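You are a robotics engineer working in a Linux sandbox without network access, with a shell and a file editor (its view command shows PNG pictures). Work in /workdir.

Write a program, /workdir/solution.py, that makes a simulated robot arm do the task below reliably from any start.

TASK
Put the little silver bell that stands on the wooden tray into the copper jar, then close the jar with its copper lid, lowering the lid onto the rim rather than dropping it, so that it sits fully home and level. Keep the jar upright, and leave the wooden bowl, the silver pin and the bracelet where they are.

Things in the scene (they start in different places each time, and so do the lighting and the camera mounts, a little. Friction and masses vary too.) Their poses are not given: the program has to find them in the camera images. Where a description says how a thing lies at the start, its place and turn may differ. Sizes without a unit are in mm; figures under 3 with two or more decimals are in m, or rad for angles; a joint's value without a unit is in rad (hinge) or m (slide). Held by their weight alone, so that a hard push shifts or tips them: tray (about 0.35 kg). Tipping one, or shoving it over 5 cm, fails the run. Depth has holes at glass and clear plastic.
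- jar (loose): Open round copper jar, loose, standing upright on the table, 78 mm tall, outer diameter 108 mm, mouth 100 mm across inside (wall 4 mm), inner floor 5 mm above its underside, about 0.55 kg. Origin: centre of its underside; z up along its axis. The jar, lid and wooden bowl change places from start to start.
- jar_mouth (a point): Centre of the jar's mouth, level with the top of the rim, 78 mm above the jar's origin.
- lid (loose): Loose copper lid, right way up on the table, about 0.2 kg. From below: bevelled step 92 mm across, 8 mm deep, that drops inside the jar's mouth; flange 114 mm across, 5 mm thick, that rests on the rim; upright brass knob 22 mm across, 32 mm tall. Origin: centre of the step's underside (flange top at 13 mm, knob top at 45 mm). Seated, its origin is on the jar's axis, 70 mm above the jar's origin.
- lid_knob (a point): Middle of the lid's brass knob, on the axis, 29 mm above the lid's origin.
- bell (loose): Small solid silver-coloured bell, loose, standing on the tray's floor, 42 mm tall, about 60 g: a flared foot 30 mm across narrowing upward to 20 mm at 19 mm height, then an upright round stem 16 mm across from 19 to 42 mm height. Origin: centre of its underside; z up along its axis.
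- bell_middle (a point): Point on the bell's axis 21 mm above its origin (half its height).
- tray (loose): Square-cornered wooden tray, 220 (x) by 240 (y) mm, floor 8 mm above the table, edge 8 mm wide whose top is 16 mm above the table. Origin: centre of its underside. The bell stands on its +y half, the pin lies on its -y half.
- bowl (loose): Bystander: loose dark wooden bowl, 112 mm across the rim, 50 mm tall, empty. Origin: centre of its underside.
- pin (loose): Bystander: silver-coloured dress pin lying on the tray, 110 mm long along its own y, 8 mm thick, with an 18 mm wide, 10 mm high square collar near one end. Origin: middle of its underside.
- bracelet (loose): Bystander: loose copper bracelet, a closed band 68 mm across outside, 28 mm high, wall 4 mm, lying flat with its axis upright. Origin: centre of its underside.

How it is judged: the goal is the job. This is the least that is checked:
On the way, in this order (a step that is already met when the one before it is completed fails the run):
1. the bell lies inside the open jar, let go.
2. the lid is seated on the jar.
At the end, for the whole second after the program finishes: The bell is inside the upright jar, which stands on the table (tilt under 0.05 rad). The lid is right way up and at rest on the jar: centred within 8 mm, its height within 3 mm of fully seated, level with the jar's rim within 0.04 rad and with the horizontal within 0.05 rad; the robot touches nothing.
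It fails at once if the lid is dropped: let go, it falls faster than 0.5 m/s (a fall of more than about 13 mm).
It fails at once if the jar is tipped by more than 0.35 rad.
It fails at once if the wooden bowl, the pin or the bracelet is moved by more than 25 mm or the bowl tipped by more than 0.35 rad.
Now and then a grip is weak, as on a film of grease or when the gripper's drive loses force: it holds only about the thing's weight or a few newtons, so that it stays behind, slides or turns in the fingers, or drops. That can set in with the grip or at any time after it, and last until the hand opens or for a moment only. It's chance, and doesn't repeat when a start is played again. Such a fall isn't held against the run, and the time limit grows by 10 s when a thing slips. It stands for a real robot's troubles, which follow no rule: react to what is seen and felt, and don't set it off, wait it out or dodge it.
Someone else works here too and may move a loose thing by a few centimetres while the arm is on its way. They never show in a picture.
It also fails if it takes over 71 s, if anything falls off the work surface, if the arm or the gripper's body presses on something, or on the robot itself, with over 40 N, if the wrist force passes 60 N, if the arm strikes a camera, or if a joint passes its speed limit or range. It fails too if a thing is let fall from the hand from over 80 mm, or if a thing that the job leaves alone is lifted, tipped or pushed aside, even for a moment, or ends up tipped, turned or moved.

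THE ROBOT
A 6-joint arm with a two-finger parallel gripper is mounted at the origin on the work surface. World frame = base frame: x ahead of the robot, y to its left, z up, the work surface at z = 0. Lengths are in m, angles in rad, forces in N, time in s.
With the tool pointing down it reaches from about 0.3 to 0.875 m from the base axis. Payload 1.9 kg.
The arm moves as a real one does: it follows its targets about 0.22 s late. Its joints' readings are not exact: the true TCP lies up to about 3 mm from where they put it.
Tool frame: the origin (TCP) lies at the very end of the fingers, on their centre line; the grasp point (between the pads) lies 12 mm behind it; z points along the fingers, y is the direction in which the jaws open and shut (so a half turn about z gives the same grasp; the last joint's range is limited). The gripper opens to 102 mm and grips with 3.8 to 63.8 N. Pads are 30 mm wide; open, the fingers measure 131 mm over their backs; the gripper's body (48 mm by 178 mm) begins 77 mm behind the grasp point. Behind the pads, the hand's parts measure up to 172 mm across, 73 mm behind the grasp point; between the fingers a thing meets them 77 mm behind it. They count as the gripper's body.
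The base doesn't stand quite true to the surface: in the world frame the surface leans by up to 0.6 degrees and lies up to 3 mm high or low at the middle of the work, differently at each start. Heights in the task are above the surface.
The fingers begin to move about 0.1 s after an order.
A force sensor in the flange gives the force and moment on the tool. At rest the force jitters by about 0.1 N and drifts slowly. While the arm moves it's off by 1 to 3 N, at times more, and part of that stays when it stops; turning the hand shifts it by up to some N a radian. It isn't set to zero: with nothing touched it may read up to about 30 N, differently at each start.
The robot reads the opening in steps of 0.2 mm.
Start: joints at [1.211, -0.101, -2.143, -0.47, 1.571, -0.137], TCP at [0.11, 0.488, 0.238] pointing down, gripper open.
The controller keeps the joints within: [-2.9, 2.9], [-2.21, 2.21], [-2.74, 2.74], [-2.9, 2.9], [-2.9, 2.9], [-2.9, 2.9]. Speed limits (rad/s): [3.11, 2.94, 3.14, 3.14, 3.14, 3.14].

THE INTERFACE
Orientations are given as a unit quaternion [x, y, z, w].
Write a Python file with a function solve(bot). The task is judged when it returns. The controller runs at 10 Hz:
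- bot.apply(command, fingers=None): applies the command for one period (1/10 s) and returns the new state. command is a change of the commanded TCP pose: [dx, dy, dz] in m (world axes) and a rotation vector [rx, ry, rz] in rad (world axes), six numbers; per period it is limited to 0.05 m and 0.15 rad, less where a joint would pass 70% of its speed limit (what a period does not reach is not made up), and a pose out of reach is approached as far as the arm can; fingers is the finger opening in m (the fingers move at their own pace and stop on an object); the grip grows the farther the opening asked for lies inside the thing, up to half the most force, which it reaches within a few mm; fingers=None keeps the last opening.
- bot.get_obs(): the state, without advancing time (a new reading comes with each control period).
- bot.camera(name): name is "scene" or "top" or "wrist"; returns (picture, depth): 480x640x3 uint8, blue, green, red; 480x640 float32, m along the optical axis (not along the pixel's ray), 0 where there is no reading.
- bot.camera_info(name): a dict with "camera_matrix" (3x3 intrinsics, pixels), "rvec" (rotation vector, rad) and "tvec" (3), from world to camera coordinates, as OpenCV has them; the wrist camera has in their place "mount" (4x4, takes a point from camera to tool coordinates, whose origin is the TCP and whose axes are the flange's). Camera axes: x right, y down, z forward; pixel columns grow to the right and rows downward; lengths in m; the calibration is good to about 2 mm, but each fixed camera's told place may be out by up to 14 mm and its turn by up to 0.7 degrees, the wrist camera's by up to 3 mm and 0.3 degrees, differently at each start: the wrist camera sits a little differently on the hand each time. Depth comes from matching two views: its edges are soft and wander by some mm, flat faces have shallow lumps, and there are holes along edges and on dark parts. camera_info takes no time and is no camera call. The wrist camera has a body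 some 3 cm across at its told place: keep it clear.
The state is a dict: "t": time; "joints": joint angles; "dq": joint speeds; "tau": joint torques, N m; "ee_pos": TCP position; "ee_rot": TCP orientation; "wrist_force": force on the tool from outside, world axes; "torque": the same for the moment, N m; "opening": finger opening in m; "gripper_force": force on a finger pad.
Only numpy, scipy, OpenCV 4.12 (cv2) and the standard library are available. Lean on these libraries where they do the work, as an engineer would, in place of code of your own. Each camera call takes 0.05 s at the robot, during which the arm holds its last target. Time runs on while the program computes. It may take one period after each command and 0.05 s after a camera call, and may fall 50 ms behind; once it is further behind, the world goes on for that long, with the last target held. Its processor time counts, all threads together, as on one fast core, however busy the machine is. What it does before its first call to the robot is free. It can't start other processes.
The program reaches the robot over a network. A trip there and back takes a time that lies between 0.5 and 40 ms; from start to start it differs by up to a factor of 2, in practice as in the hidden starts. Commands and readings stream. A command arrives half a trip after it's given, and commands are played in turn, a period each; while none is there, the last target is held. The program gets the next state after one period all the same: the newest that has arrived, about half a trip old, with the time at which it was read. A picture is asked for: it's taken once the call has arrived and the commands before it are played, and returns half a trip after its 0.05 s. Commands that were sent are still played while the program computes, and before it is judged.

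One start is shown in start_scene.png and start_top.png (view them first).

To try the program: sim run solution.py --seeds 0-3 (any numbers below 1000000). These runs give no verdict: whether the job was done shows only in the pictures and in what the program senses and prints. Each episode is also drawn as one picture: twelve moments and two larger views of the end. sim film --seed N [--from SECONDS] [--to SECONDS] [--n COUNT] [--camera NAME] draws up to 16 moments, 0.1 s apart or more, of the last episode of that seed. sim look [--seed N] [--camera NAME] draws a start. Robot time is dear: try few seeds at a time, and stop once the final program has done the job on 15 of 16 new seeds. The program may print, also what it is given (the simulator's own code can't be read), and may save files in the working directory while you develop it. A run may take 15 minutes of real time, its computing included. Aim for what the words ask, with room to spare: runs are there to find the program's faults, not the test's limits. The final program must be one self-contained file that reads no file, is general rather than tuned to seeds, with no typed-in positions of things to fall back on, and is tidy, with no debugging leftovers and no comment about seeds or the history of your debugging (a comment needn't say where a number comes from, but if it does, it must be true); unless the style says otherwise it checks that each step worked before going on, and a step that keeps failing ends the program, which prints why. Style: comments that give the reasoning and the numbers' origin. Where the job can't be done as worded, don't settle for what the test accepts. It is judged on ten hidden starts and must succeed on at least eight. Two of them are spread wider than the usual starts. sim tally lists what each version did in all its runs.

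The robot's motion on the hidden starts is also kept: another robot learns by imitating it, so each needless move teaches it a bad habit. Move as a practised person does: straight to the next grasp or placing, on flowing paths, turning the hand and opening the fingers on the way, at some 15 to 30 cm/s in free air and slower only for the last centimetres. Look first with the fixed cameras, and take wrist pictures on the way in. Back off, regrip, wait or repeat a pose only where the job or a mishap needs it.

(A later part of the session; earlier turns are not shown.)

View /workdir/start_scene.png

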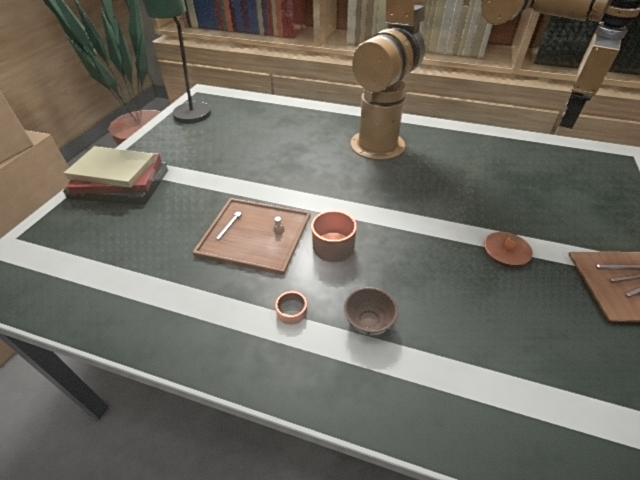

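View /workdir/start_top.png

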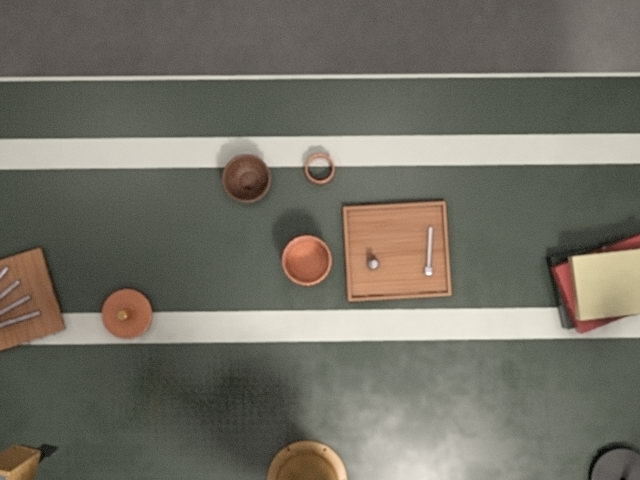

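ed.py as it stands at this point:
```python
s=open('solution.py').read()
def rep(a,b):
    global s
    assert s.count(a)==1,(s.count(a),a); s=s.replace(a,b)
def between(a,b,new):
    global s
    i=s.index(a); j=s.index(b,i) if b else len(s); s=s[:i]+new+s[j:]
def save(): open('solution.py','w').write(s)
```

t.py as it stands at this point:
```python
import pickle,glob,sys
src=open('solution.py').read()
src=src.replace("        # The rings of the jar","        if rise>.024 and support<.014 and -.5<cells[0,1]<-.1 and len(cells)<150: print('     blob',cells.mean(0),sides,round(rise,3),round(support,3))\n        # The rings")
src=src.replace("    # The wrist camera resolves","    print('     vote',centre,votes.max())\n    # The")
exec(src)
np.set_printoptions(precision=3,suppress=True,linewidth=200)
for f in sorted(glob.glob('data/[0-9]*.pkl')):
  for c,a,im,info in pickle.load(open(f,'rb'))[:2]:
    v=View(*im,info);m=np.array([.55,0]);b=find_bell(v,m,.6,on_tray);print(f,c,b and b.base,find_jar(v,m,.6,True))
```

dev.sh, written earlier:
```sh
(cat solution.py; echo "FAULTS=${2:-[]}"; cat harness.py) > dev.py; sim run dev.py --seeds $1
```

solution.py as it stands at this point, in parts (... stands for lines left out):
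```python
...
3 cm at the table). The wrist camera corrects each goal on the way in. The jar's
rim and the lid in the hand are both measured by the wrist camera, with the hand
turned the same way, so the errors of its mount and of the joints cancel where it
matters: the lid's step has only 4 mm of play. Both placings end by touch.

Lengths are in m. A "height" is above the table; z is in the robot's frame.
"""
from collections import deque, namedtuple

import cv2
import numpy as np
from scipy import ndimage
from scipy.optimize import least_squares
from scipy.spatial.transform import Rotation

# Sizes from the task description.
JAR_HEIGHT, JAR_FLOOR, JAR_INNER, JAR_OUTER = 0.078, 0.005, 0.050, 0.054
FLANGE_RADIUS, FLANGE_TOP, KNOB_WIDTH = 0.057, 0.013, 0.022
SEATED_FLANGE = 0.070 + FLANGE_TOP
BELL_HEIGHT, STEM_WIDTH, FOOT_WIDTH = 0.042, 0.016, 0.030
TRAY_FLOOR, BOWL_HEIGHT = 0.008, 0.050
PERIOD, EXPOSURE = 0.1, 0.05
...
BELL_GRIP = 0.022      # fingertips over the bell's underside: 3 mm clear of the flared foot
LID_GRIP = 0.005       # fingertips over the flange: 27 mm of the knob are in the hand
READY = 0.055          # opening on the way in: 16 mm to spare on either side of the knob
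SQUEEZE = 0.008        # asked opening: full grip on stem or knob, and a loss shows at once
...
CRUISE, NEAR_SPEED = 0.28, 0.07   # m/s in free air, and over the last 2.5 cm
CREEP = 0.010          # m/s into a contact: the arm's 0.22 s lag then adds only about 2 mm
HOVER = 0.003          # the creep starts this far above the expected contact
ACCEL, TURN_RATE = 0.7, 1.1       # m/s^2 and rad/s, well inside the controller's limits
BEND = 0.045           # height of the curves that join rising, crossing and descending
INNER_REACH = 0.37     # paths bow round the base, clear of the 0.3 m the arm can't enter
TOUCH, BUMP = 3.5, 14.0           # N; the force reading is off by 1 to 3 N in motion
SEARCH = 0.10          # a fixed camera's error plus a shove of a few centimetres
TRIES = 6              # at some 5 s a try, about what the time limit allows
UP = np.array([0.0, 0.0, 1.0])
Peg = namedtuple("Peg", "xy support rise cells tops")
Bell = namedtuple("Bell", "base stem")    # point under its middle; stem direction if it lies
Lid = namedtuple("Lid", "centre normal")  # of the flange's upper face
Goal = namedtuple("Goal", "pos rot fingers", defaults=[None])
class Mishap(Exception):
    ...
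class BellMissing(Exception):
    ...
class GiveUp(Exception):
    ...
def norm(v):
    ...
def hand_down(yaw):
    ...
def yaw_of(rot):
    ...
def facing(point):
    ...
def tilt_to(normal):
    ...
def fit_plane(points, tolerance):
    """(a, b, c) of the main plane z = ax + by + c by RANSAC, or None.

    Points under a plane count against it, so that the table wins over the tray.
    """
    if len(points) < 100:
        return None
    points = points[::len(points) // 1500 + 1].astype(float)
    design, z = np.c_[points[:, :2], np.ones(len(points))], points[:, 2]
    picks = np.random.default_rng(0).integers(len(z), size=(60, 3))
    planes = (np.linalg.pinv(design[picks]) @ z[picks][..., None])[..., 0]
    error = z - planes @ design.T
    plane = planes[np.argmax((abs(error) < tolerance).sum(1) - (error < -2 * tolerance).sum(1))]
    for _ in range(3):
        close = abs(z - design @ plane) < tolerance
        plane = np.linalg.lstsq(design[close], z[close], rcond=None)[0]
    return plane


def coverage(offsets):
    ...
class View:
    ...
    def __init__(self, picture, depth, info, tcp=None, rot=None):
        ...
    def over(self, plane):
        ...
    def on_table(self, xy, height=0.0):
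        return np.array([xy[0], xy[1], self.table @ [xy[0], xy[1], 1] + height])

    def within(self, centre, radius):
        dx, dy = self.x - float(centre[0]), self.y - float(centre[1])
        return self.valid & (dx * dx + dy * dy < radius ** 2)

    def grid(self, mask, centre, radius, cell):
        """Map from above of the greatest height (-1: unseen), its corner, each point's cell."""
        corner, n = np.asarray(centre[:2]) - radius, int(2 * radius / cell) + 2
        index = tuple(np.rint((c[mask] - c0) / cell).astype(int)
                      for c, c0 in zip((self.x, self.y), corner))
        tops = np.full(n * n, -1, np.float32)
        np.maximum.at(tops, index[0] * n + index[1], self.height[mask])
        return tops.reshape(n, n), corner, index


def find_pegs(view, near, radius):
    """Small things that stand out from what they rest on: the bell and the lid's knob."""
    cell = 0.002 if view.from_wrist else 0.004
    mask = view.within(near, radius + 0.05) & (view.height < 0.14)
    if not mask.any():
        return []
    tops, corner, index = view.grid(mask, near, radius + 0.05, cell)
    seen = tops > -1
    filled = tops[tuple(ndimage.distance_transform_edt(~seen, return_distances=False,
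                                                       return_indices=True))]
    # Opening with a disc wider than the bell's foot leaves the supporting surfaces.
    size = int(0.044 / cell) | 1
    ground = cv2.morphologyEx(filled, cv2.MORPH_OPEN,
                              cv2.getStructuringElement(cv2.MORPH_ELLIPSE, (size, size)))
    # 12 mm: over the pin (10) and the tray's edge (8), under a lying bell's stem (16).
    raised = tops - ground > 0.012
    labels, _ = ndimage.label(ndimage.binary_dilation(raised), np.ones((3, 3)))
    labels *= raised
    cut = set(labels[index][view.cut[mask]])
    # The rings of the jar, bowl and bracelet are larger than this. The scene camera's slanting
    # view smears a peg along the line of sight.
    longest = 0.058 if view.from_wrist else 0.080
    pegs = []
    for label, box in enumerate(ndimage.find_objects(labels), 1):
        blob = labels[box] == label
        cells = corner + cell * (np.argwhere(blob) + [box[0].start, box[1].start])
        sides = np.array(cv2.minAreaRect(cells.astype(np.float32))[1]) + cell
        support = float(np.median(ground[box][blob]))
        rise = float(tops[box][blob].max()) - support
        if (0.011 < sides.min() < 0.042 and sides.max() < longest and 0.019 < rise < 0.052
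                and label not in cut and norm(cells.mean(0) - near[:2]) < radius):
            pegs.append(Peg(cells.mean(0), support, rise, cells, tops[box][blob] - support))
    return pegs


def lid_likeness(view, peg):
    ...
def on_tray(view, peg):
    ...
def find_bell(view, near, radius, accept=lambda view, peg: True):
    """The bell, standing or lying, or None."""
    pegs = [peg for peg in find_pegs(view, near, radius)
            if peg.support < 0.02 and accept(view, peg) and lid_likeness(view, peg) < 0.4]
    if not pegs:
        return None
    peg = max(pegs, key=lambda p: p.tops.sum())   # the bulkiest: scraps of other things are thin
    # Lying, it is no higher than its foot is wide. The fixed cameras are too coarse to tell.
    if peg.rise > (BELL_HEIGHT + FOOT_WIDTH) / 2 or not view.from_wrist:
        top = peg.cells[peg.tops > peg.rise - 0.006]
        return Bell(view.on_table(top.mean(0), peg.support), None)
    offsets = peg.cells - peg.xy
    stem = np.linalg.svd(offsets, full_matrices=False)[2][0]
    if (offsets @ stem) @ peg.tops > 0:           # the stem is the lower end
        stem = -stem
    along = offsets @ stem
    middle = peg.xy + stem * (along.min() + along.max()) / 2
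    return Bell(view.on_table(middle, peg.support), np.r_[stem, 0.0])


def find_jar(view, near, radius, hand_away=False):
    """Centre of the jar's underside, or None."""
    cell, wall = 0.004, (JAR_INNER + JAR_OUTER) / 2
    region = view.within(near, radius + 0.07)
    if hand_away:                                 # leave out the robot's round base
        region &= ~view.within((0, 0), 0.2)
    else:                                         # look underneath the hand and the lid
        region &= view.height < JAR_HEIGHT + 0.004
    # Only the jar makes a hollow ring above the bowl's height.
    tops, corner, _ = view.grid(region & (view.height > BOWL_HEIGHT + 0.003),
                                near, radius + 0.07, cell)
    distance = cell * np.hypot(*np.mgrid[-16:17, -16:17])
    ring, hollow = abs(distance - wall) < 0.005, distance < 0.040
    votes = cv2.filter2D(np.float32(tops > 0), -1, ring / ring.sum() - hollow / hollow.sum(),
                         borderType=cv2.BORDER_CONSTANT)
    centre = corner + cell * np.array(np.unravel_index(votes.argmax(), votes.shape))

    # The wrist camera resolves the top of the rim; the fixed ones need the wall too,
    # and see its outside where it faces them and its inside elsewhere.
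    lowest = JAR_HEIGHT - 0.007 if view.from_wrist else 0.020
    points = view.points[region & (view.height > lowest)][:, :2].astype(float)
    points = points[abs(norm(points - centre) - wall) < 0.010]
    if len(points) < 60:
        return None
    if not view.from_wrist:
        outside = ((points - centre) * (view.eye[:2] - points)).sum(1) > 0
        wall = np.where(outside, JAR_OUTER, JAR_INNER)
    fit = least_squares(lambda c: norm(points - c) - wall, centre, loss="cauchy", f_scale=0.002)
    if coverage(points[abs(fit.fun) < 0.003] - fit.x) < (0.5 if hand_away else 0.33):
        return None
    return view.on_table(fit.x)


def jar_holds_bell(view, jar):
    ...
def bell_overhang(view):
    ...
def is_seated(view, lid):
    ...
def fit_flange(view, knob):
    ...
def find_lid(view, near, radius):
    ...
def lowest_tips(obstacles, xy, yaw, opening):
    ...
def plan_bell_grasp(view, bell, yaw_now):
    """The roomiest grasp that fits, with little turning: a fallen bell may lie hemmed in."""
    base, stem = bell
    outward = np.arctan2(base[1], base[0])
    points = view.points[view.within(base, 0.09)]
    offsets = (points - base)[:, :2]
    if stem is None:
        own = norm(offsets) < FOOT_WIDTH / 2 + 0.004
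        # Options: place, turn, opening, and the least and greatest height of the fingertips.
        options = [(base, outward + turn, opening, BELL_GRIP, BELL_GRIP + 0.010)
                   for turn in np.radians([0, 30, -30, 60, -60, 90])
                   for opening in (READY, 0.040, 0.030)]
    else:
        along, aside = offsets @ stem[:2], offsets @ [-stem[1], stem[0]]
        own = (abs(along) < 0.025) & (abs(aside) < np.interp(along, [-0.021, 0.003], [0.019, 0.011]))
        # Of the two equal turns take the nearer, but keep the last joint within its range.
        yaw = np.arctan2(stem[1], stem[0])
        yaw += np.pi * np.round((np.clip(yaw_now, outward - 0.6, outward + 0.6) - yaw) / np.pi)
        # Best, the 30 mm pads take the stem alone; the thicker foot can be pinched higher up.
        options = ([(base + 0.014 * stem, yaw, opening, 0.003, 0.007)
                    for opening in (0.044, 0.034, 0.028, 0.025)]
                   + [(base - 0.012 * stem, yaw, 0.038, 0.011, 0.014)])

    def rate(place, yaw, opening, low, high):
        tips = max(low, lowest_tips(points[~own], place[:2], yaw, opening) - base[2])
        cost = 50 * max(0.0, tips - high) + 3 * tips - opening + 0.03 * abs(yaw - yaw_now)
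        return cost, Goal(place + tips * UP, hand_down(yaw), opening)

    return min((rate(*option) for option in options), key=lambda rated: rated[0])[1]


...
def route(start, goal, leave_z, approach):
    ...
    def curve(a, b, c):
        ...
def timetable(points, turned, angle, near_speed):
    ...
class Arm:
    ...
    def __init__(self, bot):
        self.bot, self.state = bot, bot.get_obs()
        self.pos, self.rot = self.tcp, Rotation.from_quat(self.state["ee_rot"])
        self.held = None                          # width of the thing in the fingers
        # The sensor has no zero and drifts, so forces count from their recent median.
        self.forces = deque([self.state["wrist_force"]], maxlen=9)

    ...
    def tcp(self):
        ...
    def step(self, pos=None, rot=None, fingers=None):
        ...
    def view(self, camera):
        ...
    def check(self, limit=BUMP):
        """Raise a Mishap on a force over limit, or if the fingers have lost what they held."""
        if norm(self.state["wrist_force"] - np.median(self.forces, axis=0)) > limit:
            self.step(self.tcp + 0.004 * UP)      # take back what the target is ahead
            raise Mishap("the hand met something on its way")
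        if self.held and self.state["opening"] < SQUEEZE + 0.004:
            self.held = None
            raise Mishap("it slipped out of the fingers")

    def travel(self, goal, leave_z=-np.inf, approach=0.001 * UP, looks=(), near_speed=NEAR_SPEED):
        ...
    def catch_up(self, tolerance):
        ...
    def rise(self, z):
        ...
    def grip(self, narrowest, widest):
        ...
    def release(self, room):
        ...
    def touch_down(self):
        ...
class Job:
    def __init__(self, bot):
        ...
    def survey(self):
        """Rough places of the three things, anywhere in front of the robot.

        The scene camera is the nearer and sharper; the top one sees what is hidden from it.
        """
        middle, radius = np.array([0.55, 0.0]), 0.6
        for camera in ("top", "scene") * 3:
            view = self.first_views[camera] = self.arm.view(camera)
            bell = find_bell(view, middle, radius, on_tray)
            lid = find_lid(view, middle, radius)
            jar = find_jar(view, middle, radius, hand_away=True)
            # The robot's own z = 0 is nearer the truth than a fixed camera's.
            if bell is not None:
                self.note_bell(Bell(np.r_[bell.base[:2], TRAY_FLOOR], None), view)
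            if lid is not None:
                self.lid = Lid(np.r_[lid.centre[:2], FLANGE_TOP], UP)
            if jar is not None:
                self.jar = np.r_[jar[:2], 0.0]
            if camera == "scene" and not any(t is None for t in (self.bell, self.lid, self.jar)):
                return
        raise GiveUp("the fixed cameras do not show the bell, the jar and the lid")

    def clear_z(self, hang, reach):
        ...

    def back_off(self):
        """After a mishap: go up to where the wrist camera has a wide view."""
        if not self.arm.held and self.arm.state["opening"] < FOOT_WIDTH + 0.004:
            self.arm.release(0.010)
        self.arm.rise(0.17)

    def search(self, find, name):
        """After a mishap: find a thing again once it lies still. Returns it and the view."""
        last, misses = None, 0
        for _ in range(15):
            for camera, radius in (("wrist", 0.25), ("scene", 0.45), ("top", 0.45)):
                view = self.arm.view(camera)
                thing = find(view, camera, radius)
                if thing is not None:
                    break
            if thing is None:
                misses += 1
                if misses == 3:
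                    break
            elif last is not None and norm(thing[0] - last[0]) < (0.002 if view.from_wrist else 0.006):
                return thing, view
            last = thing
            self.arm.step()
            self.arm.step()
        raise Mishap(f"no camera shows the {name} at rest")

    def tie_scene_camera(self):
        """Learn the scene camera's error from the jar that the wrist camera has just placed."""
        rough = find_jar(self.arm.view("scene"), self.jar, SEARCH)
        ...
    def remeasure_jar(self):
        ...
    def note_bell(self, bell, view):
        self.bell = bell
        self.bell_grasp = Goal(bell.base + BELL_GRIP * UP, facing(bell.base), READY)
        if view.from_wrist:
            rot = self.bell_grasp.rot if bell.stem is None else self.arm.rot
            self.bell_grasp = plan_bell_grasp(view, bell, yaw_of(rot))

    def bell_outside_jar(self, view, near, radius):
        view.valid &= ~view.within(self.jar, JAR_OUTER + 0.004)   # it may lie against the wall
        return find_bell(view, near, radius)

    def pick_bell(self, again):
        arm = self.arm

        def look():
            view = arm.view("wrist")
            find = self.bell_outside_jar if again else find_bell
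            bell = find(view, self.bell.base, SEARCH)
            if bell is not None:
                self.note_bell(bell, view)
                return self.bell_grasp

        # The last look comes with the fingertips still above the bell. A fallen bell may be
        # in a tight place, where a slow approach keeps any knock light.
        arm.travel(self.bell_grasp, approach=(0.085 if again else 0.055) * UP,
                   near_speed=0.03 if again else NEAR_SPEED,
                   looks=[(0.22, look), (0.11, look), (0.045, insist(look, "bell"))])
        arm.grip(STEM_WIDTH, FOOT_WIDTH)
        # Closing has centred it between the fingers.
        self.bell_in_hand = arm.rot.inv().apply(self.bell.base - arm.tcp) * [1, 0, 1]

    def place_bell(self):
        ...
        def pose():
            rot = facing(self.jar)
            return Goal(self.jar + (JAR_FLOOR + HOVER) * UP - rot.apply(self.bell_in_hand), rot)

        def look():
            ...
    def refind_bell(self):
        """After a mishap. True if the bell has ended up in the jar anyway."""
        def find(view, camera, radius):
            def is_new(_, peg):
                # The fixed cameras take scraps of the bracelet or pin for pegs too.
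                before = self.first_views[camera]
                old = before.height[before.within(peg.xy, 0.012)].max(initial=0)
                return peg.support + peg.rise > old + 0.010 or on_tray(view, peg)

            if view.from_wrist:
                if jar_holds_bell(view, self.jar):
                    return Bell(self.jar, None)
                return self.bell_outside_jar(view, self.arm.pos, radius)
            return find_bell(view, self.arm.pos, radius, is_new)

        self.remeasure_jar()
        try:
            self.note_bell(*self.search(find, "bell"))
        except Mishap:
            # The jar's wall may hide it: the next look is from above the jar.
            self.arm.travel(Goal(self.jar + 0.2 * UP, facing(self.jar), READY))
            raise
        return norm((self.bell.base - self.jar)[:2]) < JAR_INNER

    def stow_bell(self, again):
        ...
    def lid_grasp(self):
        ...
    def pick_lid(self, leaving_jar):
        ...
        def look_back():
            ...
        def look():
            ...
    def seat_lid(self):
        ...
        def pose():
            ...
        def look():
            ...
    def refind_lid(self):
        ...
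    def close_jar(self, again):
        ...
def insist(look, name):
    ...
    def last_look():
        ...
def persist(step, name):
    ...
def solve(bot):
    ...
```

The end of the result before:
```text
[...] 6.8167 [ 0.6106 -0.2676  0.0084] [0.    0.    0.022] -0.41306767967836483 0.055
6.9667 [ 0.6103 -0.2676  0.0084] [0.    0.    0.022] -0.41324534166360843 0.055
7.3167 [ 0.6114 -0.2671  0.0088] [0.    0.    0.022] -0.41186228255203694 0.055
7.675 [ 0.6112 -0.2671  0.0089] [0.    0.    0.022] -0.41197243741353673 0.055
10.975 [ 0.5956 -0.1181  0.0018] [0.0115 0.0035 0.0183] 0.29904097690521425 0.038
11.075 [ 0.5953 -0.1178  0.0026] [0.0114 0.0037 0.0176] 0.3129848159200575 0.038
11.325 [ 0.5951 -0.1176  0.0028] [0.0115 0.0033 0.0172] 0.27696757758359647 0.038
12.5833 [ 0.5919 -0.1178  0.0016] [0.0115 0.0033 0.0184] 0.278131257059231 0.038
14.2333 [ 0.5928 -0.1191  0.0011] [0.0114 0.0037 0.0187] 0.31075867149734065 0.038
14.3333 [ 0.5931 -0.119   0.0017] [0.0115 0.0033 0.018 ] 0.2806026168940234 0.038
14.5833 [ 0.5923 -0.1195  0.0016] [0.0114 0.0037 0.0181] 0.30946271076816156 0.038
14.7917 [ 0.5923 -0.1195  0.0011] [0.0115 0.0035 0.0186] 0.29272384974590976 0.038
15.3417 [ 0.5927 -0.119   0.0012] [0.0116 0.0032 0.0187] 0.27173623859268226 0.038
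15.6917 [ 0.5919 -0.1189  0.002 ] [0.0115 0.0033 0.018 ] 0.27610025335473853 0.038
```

```bash
cd /workdir; cat > e5.py <<'E'
from ed import *
between("    votes = cv2.filter2D","    centre = corner + cell * np.array(np.unravel",'''    # With no fingers in it, the hollow can count for more, which rules out a book's edge.
    kernel = ring / ring.sum() - (2.5 if hand_away else 1.0) * hollow / hollow.sum()
    votes = cv2.filter2D(np.float32(tops > 0), -1, kernel, borderType=cv2.BORDER_CONSTANT)
''')
save()
E
python3 e5.py; python3 t.py | grep -v blob | paste - - | cut -c1-150
sh dev.sh 4 "[(1,15,3)]"; sh dev.sh 7 "[(1,10,3)]"; sh dev.sh 0 "[(2,17,3)]"; sh dev.sh 6 "[(1,20,3)]"
```

```text
     vote [ 0.396 -0.55 ] 0.26301834	data/33729.pkl top [ 0.602 -0.264  0.001] None
     vote [0.632 0.066] 0.7450177	data/33729.pkl scene [ 0.603 -0.267  0.018] [0.633 0.064 0.01 ]
     vote [0.56  0.334] 0.37254903	data/34610.pkl top [ 0.465 -0.315  0.002] [0.56  0.334 0.002]
     vote [0.572 0.314] 0.744857	data/34610.pkl scene [ 0.481 -0.337 -0.004] [ 0.571  0.314 -0.009]
     vote [0.636 0.182] 0.34803924	data/47057.pkl top [ 0.45  -0.133  0.021] [0.636 0.185 0.013]
     vote [0.616 0.182] 0.81372553	data/47057.pkl scene [ 0.427 -0.14   0.023] [0.619 0.181 0.016]
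     vote [0.532 0.334] 0.39705884	data/60237.pkl top [ 0.564 -0.33   0.011] [ 0.533  0.333 -0.001]
     vote [0.528 0.342] 0.72364193	data/60237.pkl scene [ 0.564 -0.314  0.001] [ 0.531  0.341 -0.008]
     vote [ 0.416 -0.546] 0.23842818	data/75158.pkl top [ 0.649 -0.286  0.002] None
     vote [ 0.428 -0.014] 0.5991643	data/75158.pkl scene [ 0.663 -0.29   0.01 ] [ 0.429 -0.013  0.004]
     vote [ 0.424 -0.558] 0.26301834	data/75988.pkl top [ 0.442 -0.18   0.015] None
     vote [0.56 0.09] 0.68780136	data/75988.pkl scene [ 0.448 -0.173  0.008] [0.563 0.088 0.   ]
     vote [0.688 0.238] 0.2990196	data/86984.pkl top [ 0.5   -0.235  0.014] [0.688 0.236 0.01 ]
     vote [0.668 0.242] 0.82176155	data/86984.pkl scene [ 0.485 -0.222 -0.003] [ 0.67   0.243 -0.003]
seed 4: stopped at 0.21 s: the program stopped with an error, or used up its computing time (0.21 s, 0.11 s of it while the program computed)
  peaks (forces smoothed over 0.04 s; joint_speed as a share of its limit): {'wrist_N': 0.02, 'joint_speed': 0.0}
  printed:
    Traceback (most recent call last):
      File "/workdir/dev.py", line 912, in solve
        try: _solve(b)
             ~~~~~~^^^
      File "/workdir/dev.py", line 864, in solve
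        persist(lambda again: job.stow_bell(again or missing), "putting the bell in")
        ~~~~~~~^^^^^^^^^^^^^^^^^^^^^^^^^^^^^^^^^^^^^^^^^^^^^^^^^^^^^^^^^^^^^^^^^^^^^^
      File "/workdir/dev.py", line 853, in persist
        return step(attempt > 0)
      File "/workdir/dev.py", line 864, in <lambda>
        persist(lambda again: job.stow_bell(again or missing), "putting the bell in")
                              ~~~~~~~~~~~~~^^^^^^^^^^^^^^^^^^
      File "/workdir/dev.py", line 746, in stow_bell
        self.pick_bell()
        ~~~~~~~~~~~~~~^^
    TypeError: Job.pick_bell() missing 1 required positional argument: 'again'
    log 33729 t 0.2083
    0.21 * find_lid F (([548.6, -57.8,  24.5]), ([   0.,    0., 1000.]))
    0.21 * find_jar F [633.7  64.3  10.3]
1 run
seed 7: stopped at 0.21 s: the program stopped with an error, or used up its computing time (0.21 s, 0.11 s of it while the program computed)
  peaks (forces smoothed over 0.04 s; joint_speed as a share of its limit): {'wrist_N': 0.03, 'joint_speed': 0.0}
  printed:
    Traceback (most recent call last):
      File "/workdir/dev.py", line 912, in solve
        try: _solve(b)
             ~~~~~~^^^
      File "/workdir/dev.py", line 864, in solve
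        persist(lambda again: job.stow_bell(again or missing), "putting the bell in")
        ~~~~~~~^^^^^^^^^^^^^^^^^^^^^^^^^^^^^^^^^^^^^^^^^^^^^^^^^^^^^^^^^^^^^^^^^^^^^^
      File "/workdir/dev.py", line 853, in persist
        return step(attempt > 0)
      File "/workdir/dev.py", line 864, in <lambda>
        persist(lambda again: job.stow_bell(again or missing), "putting the bell in")
                              ~~~~~~~~~~~~~^^^^^^^^^^^^^^^^^^
      File "/workdir/dev.py", line 746, in stow_bell
        self.pick_bell()
        ~~~~~~~~~~~~~~^^
    TypeError: Job.pick_bell() missing 1 required positional argument: 'again'
    log 86035 t 0.2083
    0.15 * find_lid F (([490.4, 411.6,  23.3]), ([   0.,    0., 1000.]))
    0.21 * find_jar F [678.7  71.7   5.9]
1 run
seed 0: stopped at 0.15 s: the program stopped with an error, or used up its computing time (0.15 s, 0.05 s of it while the program computed)
  peaks (forces smoothed over 0.04 s; joint_speed as a share of its limit): {'wrist_N': 0.01, 'joint_speed': 0.0}
  printed:
    Traceback (most recent call last):
      File "/workdir/dev.py", line 912, in solve
        try: _solve(b)
             ~~~~~~^^^
      File "/workdir/dev.py", line 864, in solve
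        persist(lambda again: job.stow_bell(again or missing), "putting the bell in")
        ~~~~~~~^^^^^^^^^^^^^^^^^^^^^^^^^^^^^^^^^^^^^^^^^^^^^^^^^^^^^^^^^^^^^^^^^^^^^^
      File "/workdir/dev.py", line 853, in persist
        return step(attempt > 0)
      File "/workdir/dev.py", line 864, in <lambda>
        persist(lambda again: job.stow_bell(again or missing), "putting the bell in")
                              ~~~~~~~~~~~~~^^^^^^^^^^^^^^^^^^
      File "/workdir/dev.py", line 746, in stow_bell
        self.pick_bell()
        ~~~~~~~~~~~~~~^^
    TypeError: Job.pick_bell() missing 1 required positional argument: 'again'
    log 47057 t 0.15
    0.15 * find_lid F (([494.7, 310.8,  32.3]), ([   0.,    0., 1000.]))
    0.15 * find_jar F [617.9 181.1  16.4]
1 run
seed 6: stopped at 0.21 s: the program stopped with an error, or used up its computing time (0.21 s, 0.11 s of it while the program computed)
  peaks (forces smoothed over 0.04 s; joint_speed as a share of its limit): {'wrist_N': 0.02, 'joint_speed': 0.0}
  printed:
    Traceback (most recent call last):
      File "/workdir/dev.py", line 912, in solve
        try: _solve(b)
             ~~~~~~^^^
      File "/workdir/dev.py", line 864, in solve
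        persist(lambda again: job.stow_bell(again or missing), "putting the bell in")
        ~~~~~~~^^^^^^^^^^^^^^^^^^^^^^^^^^^^^^^^^^^^^^^^^^^^^^^^^^^^^^^^^^^^^^^^^^^^^^
      File "/workdir/dev.py", line 853, in persist
        return step(attempt > 0)
      File "/workdir/dev.py", line 864, in <lambda>
        persist(lambda again: job.stow_bell(again or missing), "putting the bell in")
                              ~~~~~~~~~~~~~^^^^^^^^^^^^^^^^^^
      File "/workdir/dev.py", line 746, in stow_bell
        self.pick_bell()
        ~~~~~~~~~~~~~~^^
    TypeError: Job.pick_bell() missing 1 required positional argument: 'again'
    log 75988 t 0.2083
    0.21 * find_lid F (([438.3, 390.8,  14.2]), ([   0.,    0., 1000.]))
    0.21 * find_jar F [563.1  87.7  -0. ]
1 run
```

```bash
cd /workdir; cat > e6.py <<'E'
from ed import *
rep("self.pick_bell()","self.pick_bell(again)")
between("    distance = cell * np.hypot","    votes =",'''    distance = cell * np.hypot(*np.mgrid[-18:19, -18:19])
    ring = abs(distance - wall) < 0.005
    free = (abs(distance - wall) > 0.012) & (distance < 0.073)
    kernel = ring / ring.sum() - free / free.sum()
''')
rep("makes a hollow ring","makes a free-standing ring")
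save()
E
python3 e6.py; python3 t.py | grep -v blob | paste - - | cut -c1-150
sh dev.sh 4 "[(1,15,3)]"
```

```text
     vote [ 0.536 -0.626] 0.13437748	data/33729.pkl top [ 0.602 -0.264  0.001] None
     vote [0.632 0.066] 0.7677556	data/33729.pkl scene [ 0.603 -0.267  0.017] [0.634 0.064 0.01 ]
     vote [0.56  0.334] 0.37079155	data/34610.pkl top [ 0.465 -0.315  0.002] [0.56  0.334 0.002]
     vote [0.572 0.314] 0.7659034	data/34610.pkl scene [ 0.481 -0.337 -0.004] [ 0.571  0.314 -0.009]
     vote [0.636 0.182] 0.34803924	data/47057.pkl top [ 0.45  -0.133  0.021] [0.636 0.185 0.013]
     vote [0.616 0.182] 0.7800579	data/47057.pkl scene [ 0.428 -0.14   0.022] [0.618 0.181 0.016]
     vote [0.532 0.334] 0.39705884	data/60237.pkl top [ 0.564 -0.33   0.011] [ 0.533  0.333 -0.001]
     vote [0.532 0.342] 0.76766086	data/60237.pkl scene [ 0.564 -0.314  0.001] [ 0.531  0.341 -0.008]
     vote [ 0.416 -0.558] 0.1626693	data/75158.pkl top [ 0.649 -0.286  0.002] None
     vote [ 0.428 -0.014] 0.69339055	data/75158.pkl scene [ 0.663 -0.29   0.01 ] [ 0.429 -0.013  0.004]
     vote [ 0.428 -0.566] 0.16701989	data/75988.pkl top [ 0.442 -0.18   0.015] None
     vote [0.564 0.086] 0.78172064	data/75988.pkl scene [ 0.449 -0.176  0.007] [ 0.563  0.088 -0.   ]
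     vote [0.688 0.062] 0.20588236	data/86035.pkl top [ 0.34  -0.328  0.002] [0.688 0.062 0.   ]
     vote [0.676 0.07 ] 0.80040663	data/86035.pkl scene [ 0.328 -0.305  0.01 ] [0.679 0.072 0.006]
     vote [0.688 0.238] 0.2990196	data/86984.pkl top [ 0.5   -0.235  0.014] [0.688 0.236 0.01 ]
     vote [0.668 0.242] 0.8293532	data/86984.pkl scene [ 0.485 -0.222 -0.003] [ 0.67   0.243 -0.003]
seed 4: stopped at 33.32 s: the program stopped with an error, or used up its computing time (33.32 s, 0.11 s of it while the program computed)
  peaks (forces smoothed over 0.04 s; joint_speed as a share of its limit): {'wrist_N': 3.77, 'joint_speed': 0.24}
  printed:
    Traceback (most recent call last):
      File "/workdir/dev.py", line 918, in solve
        _pk.dump(b.pics,open(f'/workdir/data/{n}.pkl','wb'))
        ~~~~~~~~^^^^^^^^^^^^^^^^^^^^^^^^^^^^^^^^^^^^^^^^^^^^
    OSError: [Errno 27] File too large
    putting the bell in: it slipped out of the fingers
    putting the bell in: no camera shows the bell at rest
    putting the bell in: no camera shows the bell at rest
    putting the bell in: no camera shows the bell at rest
    putting the bell in: no camera shows the bell at rest
    putting the bell in: no camera shows the bell at rest
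    Stopped: putting the bell in failed 6 times
    log 33729 t 33.325
    28.53 * find_jar W [641.2  64.    0.4]
    32.88 * find_bell W None
    32.92 * find_bell F (([ 357.1, -100. ,   12.9]), None)
seed 4 drawn, picture: /workdir/pics/film_24_4.png
1 run
```

```bash
cd /workdir; grep 'find_bell' data/33729.log | cut -c1-130| head -60
```

View /workdir/pics/film_24_4.png

```text
0.05 * find_bell F (([ 602. , -264. ,    0.7]), None) tcp [110.4 487.5 238.3]
0.16 * find_bell F (([ 603. , -267. ,   18.2]), None) tcp [110.4 487.5 238.3]
3.26 * find_bell W (([ 612.1, -267.7,    8.9]), None) tcp [ 507.1 -110.9  154.1]
3.72 * find_bell W (([ 611.6, -268.2,    8.8]), None) tcp [ 573.5 -209.2  140. ]
4.07 * find_bell W (([ 611.5, -268.4,    9. ]), None) tcp [ 606.4 -261.5  104. ]
7.47 * find_bell W None tcp [634.4   3.8 167.8]
7.53 * find_bell F (([ 408.4, -130. ,   11.6]), None) tcp [634.3   4.1 169.1]
7.78 * find_bell W None tcp [633.6   4.7 169.4]
7.83 * find_bell F (([382.2,   2.2,  10.8]), None) tcp [633.6   4.7 169.5]
8.07 * find_bell W None tcp [633.8   4.8 170. ]
8.12 * find_bell F (([ 391.7, -161.3,    9.7]), None) tcp [633.8   4.8 170.1]
8.38 * find_bell W None tcp [633.8   4.8 170.1]
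8.43 * find_bell F (([376.7,  28.7,  11.2]), None) tcp [633.8   4.8 170.1]
8.68 * find_bell W None tcp [633.8   4.8 170.1]
8.73 * find_bell F (([ 396.4, -143.3,   11. ]), None) tcp [633.8   4.8 170.1]
8.98 * find_bell W None tcp [633.8   4.8 170.2]
9.03 * find_bell F (([391.7,  -9.3,   9.6]), None) tcp [633.8   4.8 170.2]
9.28 * find_bell W None tcp [633.8   4.8 170.2]
9.33 * find_bell F (([468.7, -49.3,  20.3]), None) tcp [633.8   4.8 170.2]
9.59 * find_bell W None tcp [633.8   4.8 170.2]
9.64 * find_bell F None tcp [633.8   4.8 170.2]
9.69 * find_bell F (([568.1, -54.4,  12.6]), None) tcp [633.8   4.8 170.2]
9.94 * find_bell W None tcp [633.8   4.8 170.2]
9.99 * find_bell F (([379.1,  39.3,   9.7]), None) tcp [633.8   4.8 170.2]
10.24 * find_bell W None tcp [633.8   4.8 170.2]
10.30 * find_bell F (([ 387.7, -157.3,   11.4]), None) tcp [633.8   4.8 170.2]
10.55 * find_bell W None tcp [633.8   4.8 170.2]
10.60 * find_bell F (([497.7, -11.3,  14. ]), None) tcp [633.8   4.8 170.2]
10.85 * find_bell W None tcp [633.8   4.8 170.2]
10.90 * find_bell F (([421.7, -19.3,  16.4]), None) tcp [633.8   4.8 170.2]
11.15 * find_bell W None tcp [633.8   4.8 170.2]
11.20 * find_bell F (([505.7,  -7.3,  15.2]), None) tcp [633.8   4.8 170.2]
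11.46 * find_bell W None tcp [633.8   4.8 170.2]
11.51 * find_bell F (([313.7,  52.7,  10.8]), None) tcp [633.8   4.8 170.2]
11.76 * find_bell W None tcp [633.8   4.8 170.2]
11.81 * find_bell F (([397.7, -11.3,  11.1]), None) tcp [633.8   4.8 170.2]
13.57 * find_bell W None tcp [640.2  62.4 201.7]
13.62 * find_bell F (([414.3,  47.7,  14.6]), None) tcp [640.2  62.5 201.7]
13.87 * find_bell W None tcp [640.3  62.8 202.1]
13.92 * find_bell F (([334.9, -32. ,  12.4]), None) tcp [640.3  62.8 202.2]
14.17 * find_bell W None tcp [640.3  62.8 202.3]
14.22 * find_bell F (([336.3,  90.7,  12.5]), None) tcp [640.3  62.9 202.3]
14.47 * find_bell W None tcp [640.3  62.8 202.3]
14.53 * find_bell F (([ 351.3, -117.3,   12.2]), None) tcp [640.3  62.8 202.3]
14.78 * find_bell W None tcp [640.3  62.8 202.3]
14.82 * find_bell F (([330.9,  90.7,  11.6]), None) tcp [640.3  62.8 202.3]
15.07 * find_bell W None tcp [640.3  62.8 202.3]
15.12 * find_bell F (([338.3, -53.3,  14.8]), None) tcp [640.3  62.8 202.3]
15.38 * find_bell W None tcp [640.3  62.8 202.3]
15.43 * find_bell F (([260.3, 134.7,  12.6]), None) tcp [640.3  62.8 202.3]
15.68 * find_bell W (([654.3,   6.7,  12.2]), None) tcp [640.3  62.8 202.3]
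15.93 * find_bell W None tcp [640.3  62.8 202.3]
15.98 * find_bell F (([472.3,  74.7,  10.5]), None) tcp [640.3  62.8 202.3]
16.23 * find_bell W None tcp [640.3  62.8 202.3]
16.28 * find_bell F (([474.3, -21.3,  10.4]), None) tcp [640.3  62.8 202.3]
16.54 * find_bell W None tcp [640.3  62.8 202.3]
16.59 * find_bell F (([334.3, -25.3,  11.8]), None) tcp [640.3  62.8 202.3]
16.84 * find_bell W None tcp [640.3  62.8 202.3]
16.89 * find_bell F (([332.3,  -6.7,  11.9]), None) tcp [640.3  62.8 202.3]
17.14 * find_bell W None tcp [640.3  62.8 202.3]
```

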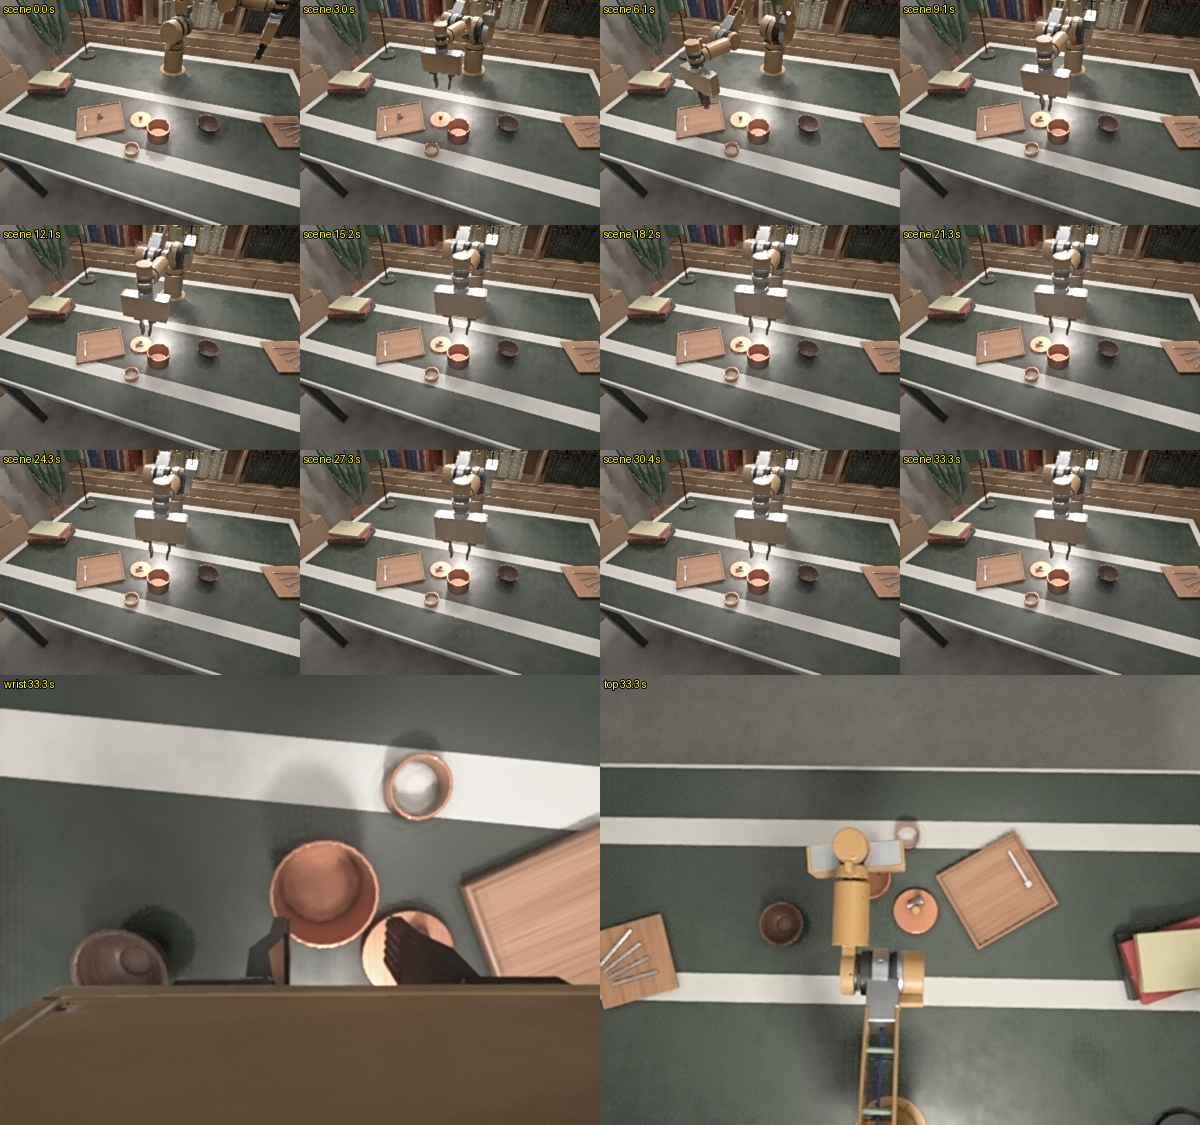

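```bash
cd /workdir; cat > e7.py <<'E'
from ed import *
rep("from collections import deque, namedtuple\n","from collections import deque, namedtuple\nfrom copy import copy\n")
rep('''    def grid(self''','''    def without(self, mask):
        other = copy(self)
        other.valid = self.valid & ~mask
        return other

    def without_arm(self):
        """For a fixed camera: the arm's soft edges trail false points down to the table."""
        arm = self.valid & (self.height > 0.125)
        return self.without(cv2.dilate(arm.view(np.uint8), np.ones((15, 15), np.uint8)) > 0)

    def grid(self''')
rep('''    cut = set(labels[index][view.cut[mask]])
''','''    cut = set(labels[index][view.cut[mask]])
    # A real thing has a top; the false points that trail from an edge lie on steep slopes only.
    level = cv2.morphologyEx(view.height, cv2.MORPH_GRADIENT, np.ones((3, 3), np.uint8)) < 0.005
    solid = np.bincount(labels[index][level[mask]], minlength=labels.max() + 1) > 40
''')
rep('''                and label not in cut and norm''','''                and label not in cut and (solid[label] or not view.from_wrist)
                and norm''')
between("    def bell_outside_jar","    def pick_bell",'''    def find_fallen_bell(self, view, near, radius):
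        """It may lie against the jar's wall or the lid's knob, so those are left out."""
        known = view.within(self.jar, JAR_OUTER + 0.004)
        lid = find_lid(view, self.lid.centre, SEARCH)
        if lid is not None:
            self.lid = lid
        known |= view.within(self.lid.centre, KNOB_WIDTH / 2 + (0.004 if lid else 0.025))
        return find_bell(view.without(known), near, radius)

''')
import ed; ed.s=ed.s.replace("bell_outside_jar","find_fallen_bell")
between("        options = ([(base + 0.014","\n    def rate",'''        # Either can also be taken by its very end.
        options = ([(base + shift * stem, yaw, opening, 0.003, 0.007)
                    for shift in (0.014, 0.026) for opening in (0.044, 0.034, 0.028, 0.025)]
                   + [(base - shift * stem, yaw, 0.038, 0.011, 0.014) for shift in (0.012, 0.028)])
''')
rep('''        cost = 50 * max(0.0, tips - high) + 3 * tips - opening + 0.03 * abs(yaw - yaw_now)
''','''        cost = (50 * max(0.0, tips - high) + 3 * tips - opening + 2 * norm(place - base)
                + 0.03 * abs(yaw - yaw_now))
''')
rep('''            return Goal(self.jar + (JAR_FLOOR + HOVER) * UP - rot.apply(self.bell_in_hand), rot)''','''            # A bell held by one end shares the jar's width with the fingers.
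            offset = rot.apply(self.bell_in_hand * [0.4, 0, 1])
            return Goal(self.jar + (JAR_FLOOR + HOVER) * UP - offset, rot)''')
rep("                thing = find(view, camera, radius)\n","                thing = find(view if view.from_wrist else view.without_arm(), camera, radius)\n")
between("    def search(","        last, misses",'''    def search(self, find, name):
        """After a mishap: find a thing again. Returns it and the view that shows it.

        If the fingers or the jar's wall hide it, look from above where it was lost, then
        from above the jar. 5 cm nearer the base, the fingers are out of the line of sight.
        """
        for spot in (None, self.arm.lost_at, self.jar):
            if spot is not None:
                rot = facing(spot)
                self.arm.travel(Goal(np.r_[spot[:2], 0.2] + rot.apply([-0.05, 0, 0]), rot, READY))
            found = self.watch(find)
            if found is not None:
                return found
        raise GiveUp(f"no camera shows the {name} lying where it can be picked up")

    def watch(self, find):
        """Look until a thing shows twice at one place: a fallen one may still be rolling."""
''')
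rep('''        raise Mishap(f"no camera shows the {name} at rest")''','''        return None''')
between("        try:\n            self.note_bell","        return norm((self.bell.base",'''        self.note_bell(*self.search(find, "bell"))
''')
rep('''            self.held = None
            raise''','''            self.held, self.lost_at = None, self.tcp
            raise''')
rep('''        # The sensor has no zero''','''        self.lost_at = None                       # where a thing last slipped out
        # The sensor has no zero''')
save()
E
python3 e7.py; sed -i 's/_pk.dump(b.pics,/_pk.dump(b.pics[:2]+[p for p in b.pics if p[0]=="wrist"][:22],/' harness.py; rm data/33729.pkl
python3 - <<'E'
import pickle,glob
from solution import *
np.set_printoptions(precision=3,suppress=True)
for f in ['data/fail4.pk','data/34610.pkl','data/86984.pkl']:
  r=[]
  for c,a,im,info in pickle.load(open(f,'rb')):
    if c=='wrist':
        v=View(*im,info,a['ee_pos'],Rotation.from_quat(a['ee_rot']));b=find_bell(v,a['ee_pos'],.25)
        r.append(f"{a['t']:.1f}:{b and b.base[:2]}")
  print(*r)
E
sh dev.sh 4 "[(1,15,3)]"
```

```text
3.2:[ 0.612 -0.268] 3.6:[ 0.611 -0.266] 4.0:[ 0.611 -0.268] 6.5:[ 0.611 -0.267] 6.6:[ 0.611 -0.267] 6.8:[ 0.611 -0.268] 7.0:[ 0.61  -0.268] 7.3:[ 0.611 -0.267] 7.7:[ 0.611 -0.267] 10.1:None 11.0:[ 0.596 -0.118] 11.1:[ 0.595 -0.118] 11.3:[ 0.595 -0.118] 11.8:None 12.2:None 12.6:[ 0.592 -0.118] 14.2:[ 0.593 -0.119] 14.3:[ 0.593 -0.119] 14.6:[ 0.592 -0.119] 14.8:[ 0.592 -0.12 ] 15.3:[ 0.593 -0.119] 15.7:[ 0.592 -0.119]
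3.3:[ 0.476 -0.329] 3.7:[ 0.476 -0.332] 4.0:[ 0.476 -0.332] 7.4:[ 0.552 -0.109] 7.4:[ 0.552 -0.109] 7.7:[ 0.552 -0.108] 8.8:[ 0.551 -0.109] 9.5:[ 0.55  -0.111] 9.8:[ 0.55  -0.111] 13.0:None 13.4:None 13.8:None 16.0:None 16.9:None 17.2:None 17.5:None 19.9:None 20.6:None 23.2:None
2.9:[ 0.486 -0.232] 3.4:[ 0.485 -0.235] 3.7:[ 0.486 -0.234] 7.0:[ 0.521 -0.13 ] 7.1:[ 0.521 -0.13 ] 7.3:[ 0.52  -0.129] 7.6:[ 0.521 -0.129] 8.1:None 8.5:[ 0.519 -0.129] 11.1:None 11.7:None 12.2:None 14.4:None 15.4:[0.688 0.223] 15.6:[0.686 0.222] 16.1:None 18.5:[0.685 0.221] 19.2:None 21.9:None
seed 4: ran (28.47 s, 1.52 s of it while the program computed)
  peaks (forces smoothed over 0.04 s; joint_speed as a share of its limit): {'wrist_N': 3.37, 'joint_speed': 0.29}
  printed:
    putting the bell in: it slipped out of the fingers
    putting the bell in: lost sight of the bell
    putting the bell in: lost sight of the bell
    putting the bell in: lost sight of the bell
    putting the bell in: lost sight of the bell
    putting the bell in: nothing was felt where it should have come to rest
    Stopped: putting the bell in failed 6 times
    log 33729 t 27.0917
    25.19 * find_jar W [640.6  63.4   0.6]
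    25.19 * bell_overhang W 23.200000762939453
    25.19 * find_jar W [640.6  63.4   0.6]
seed 4 drawn, picture: /workdir/pics/film_25_4.png
1 run
```

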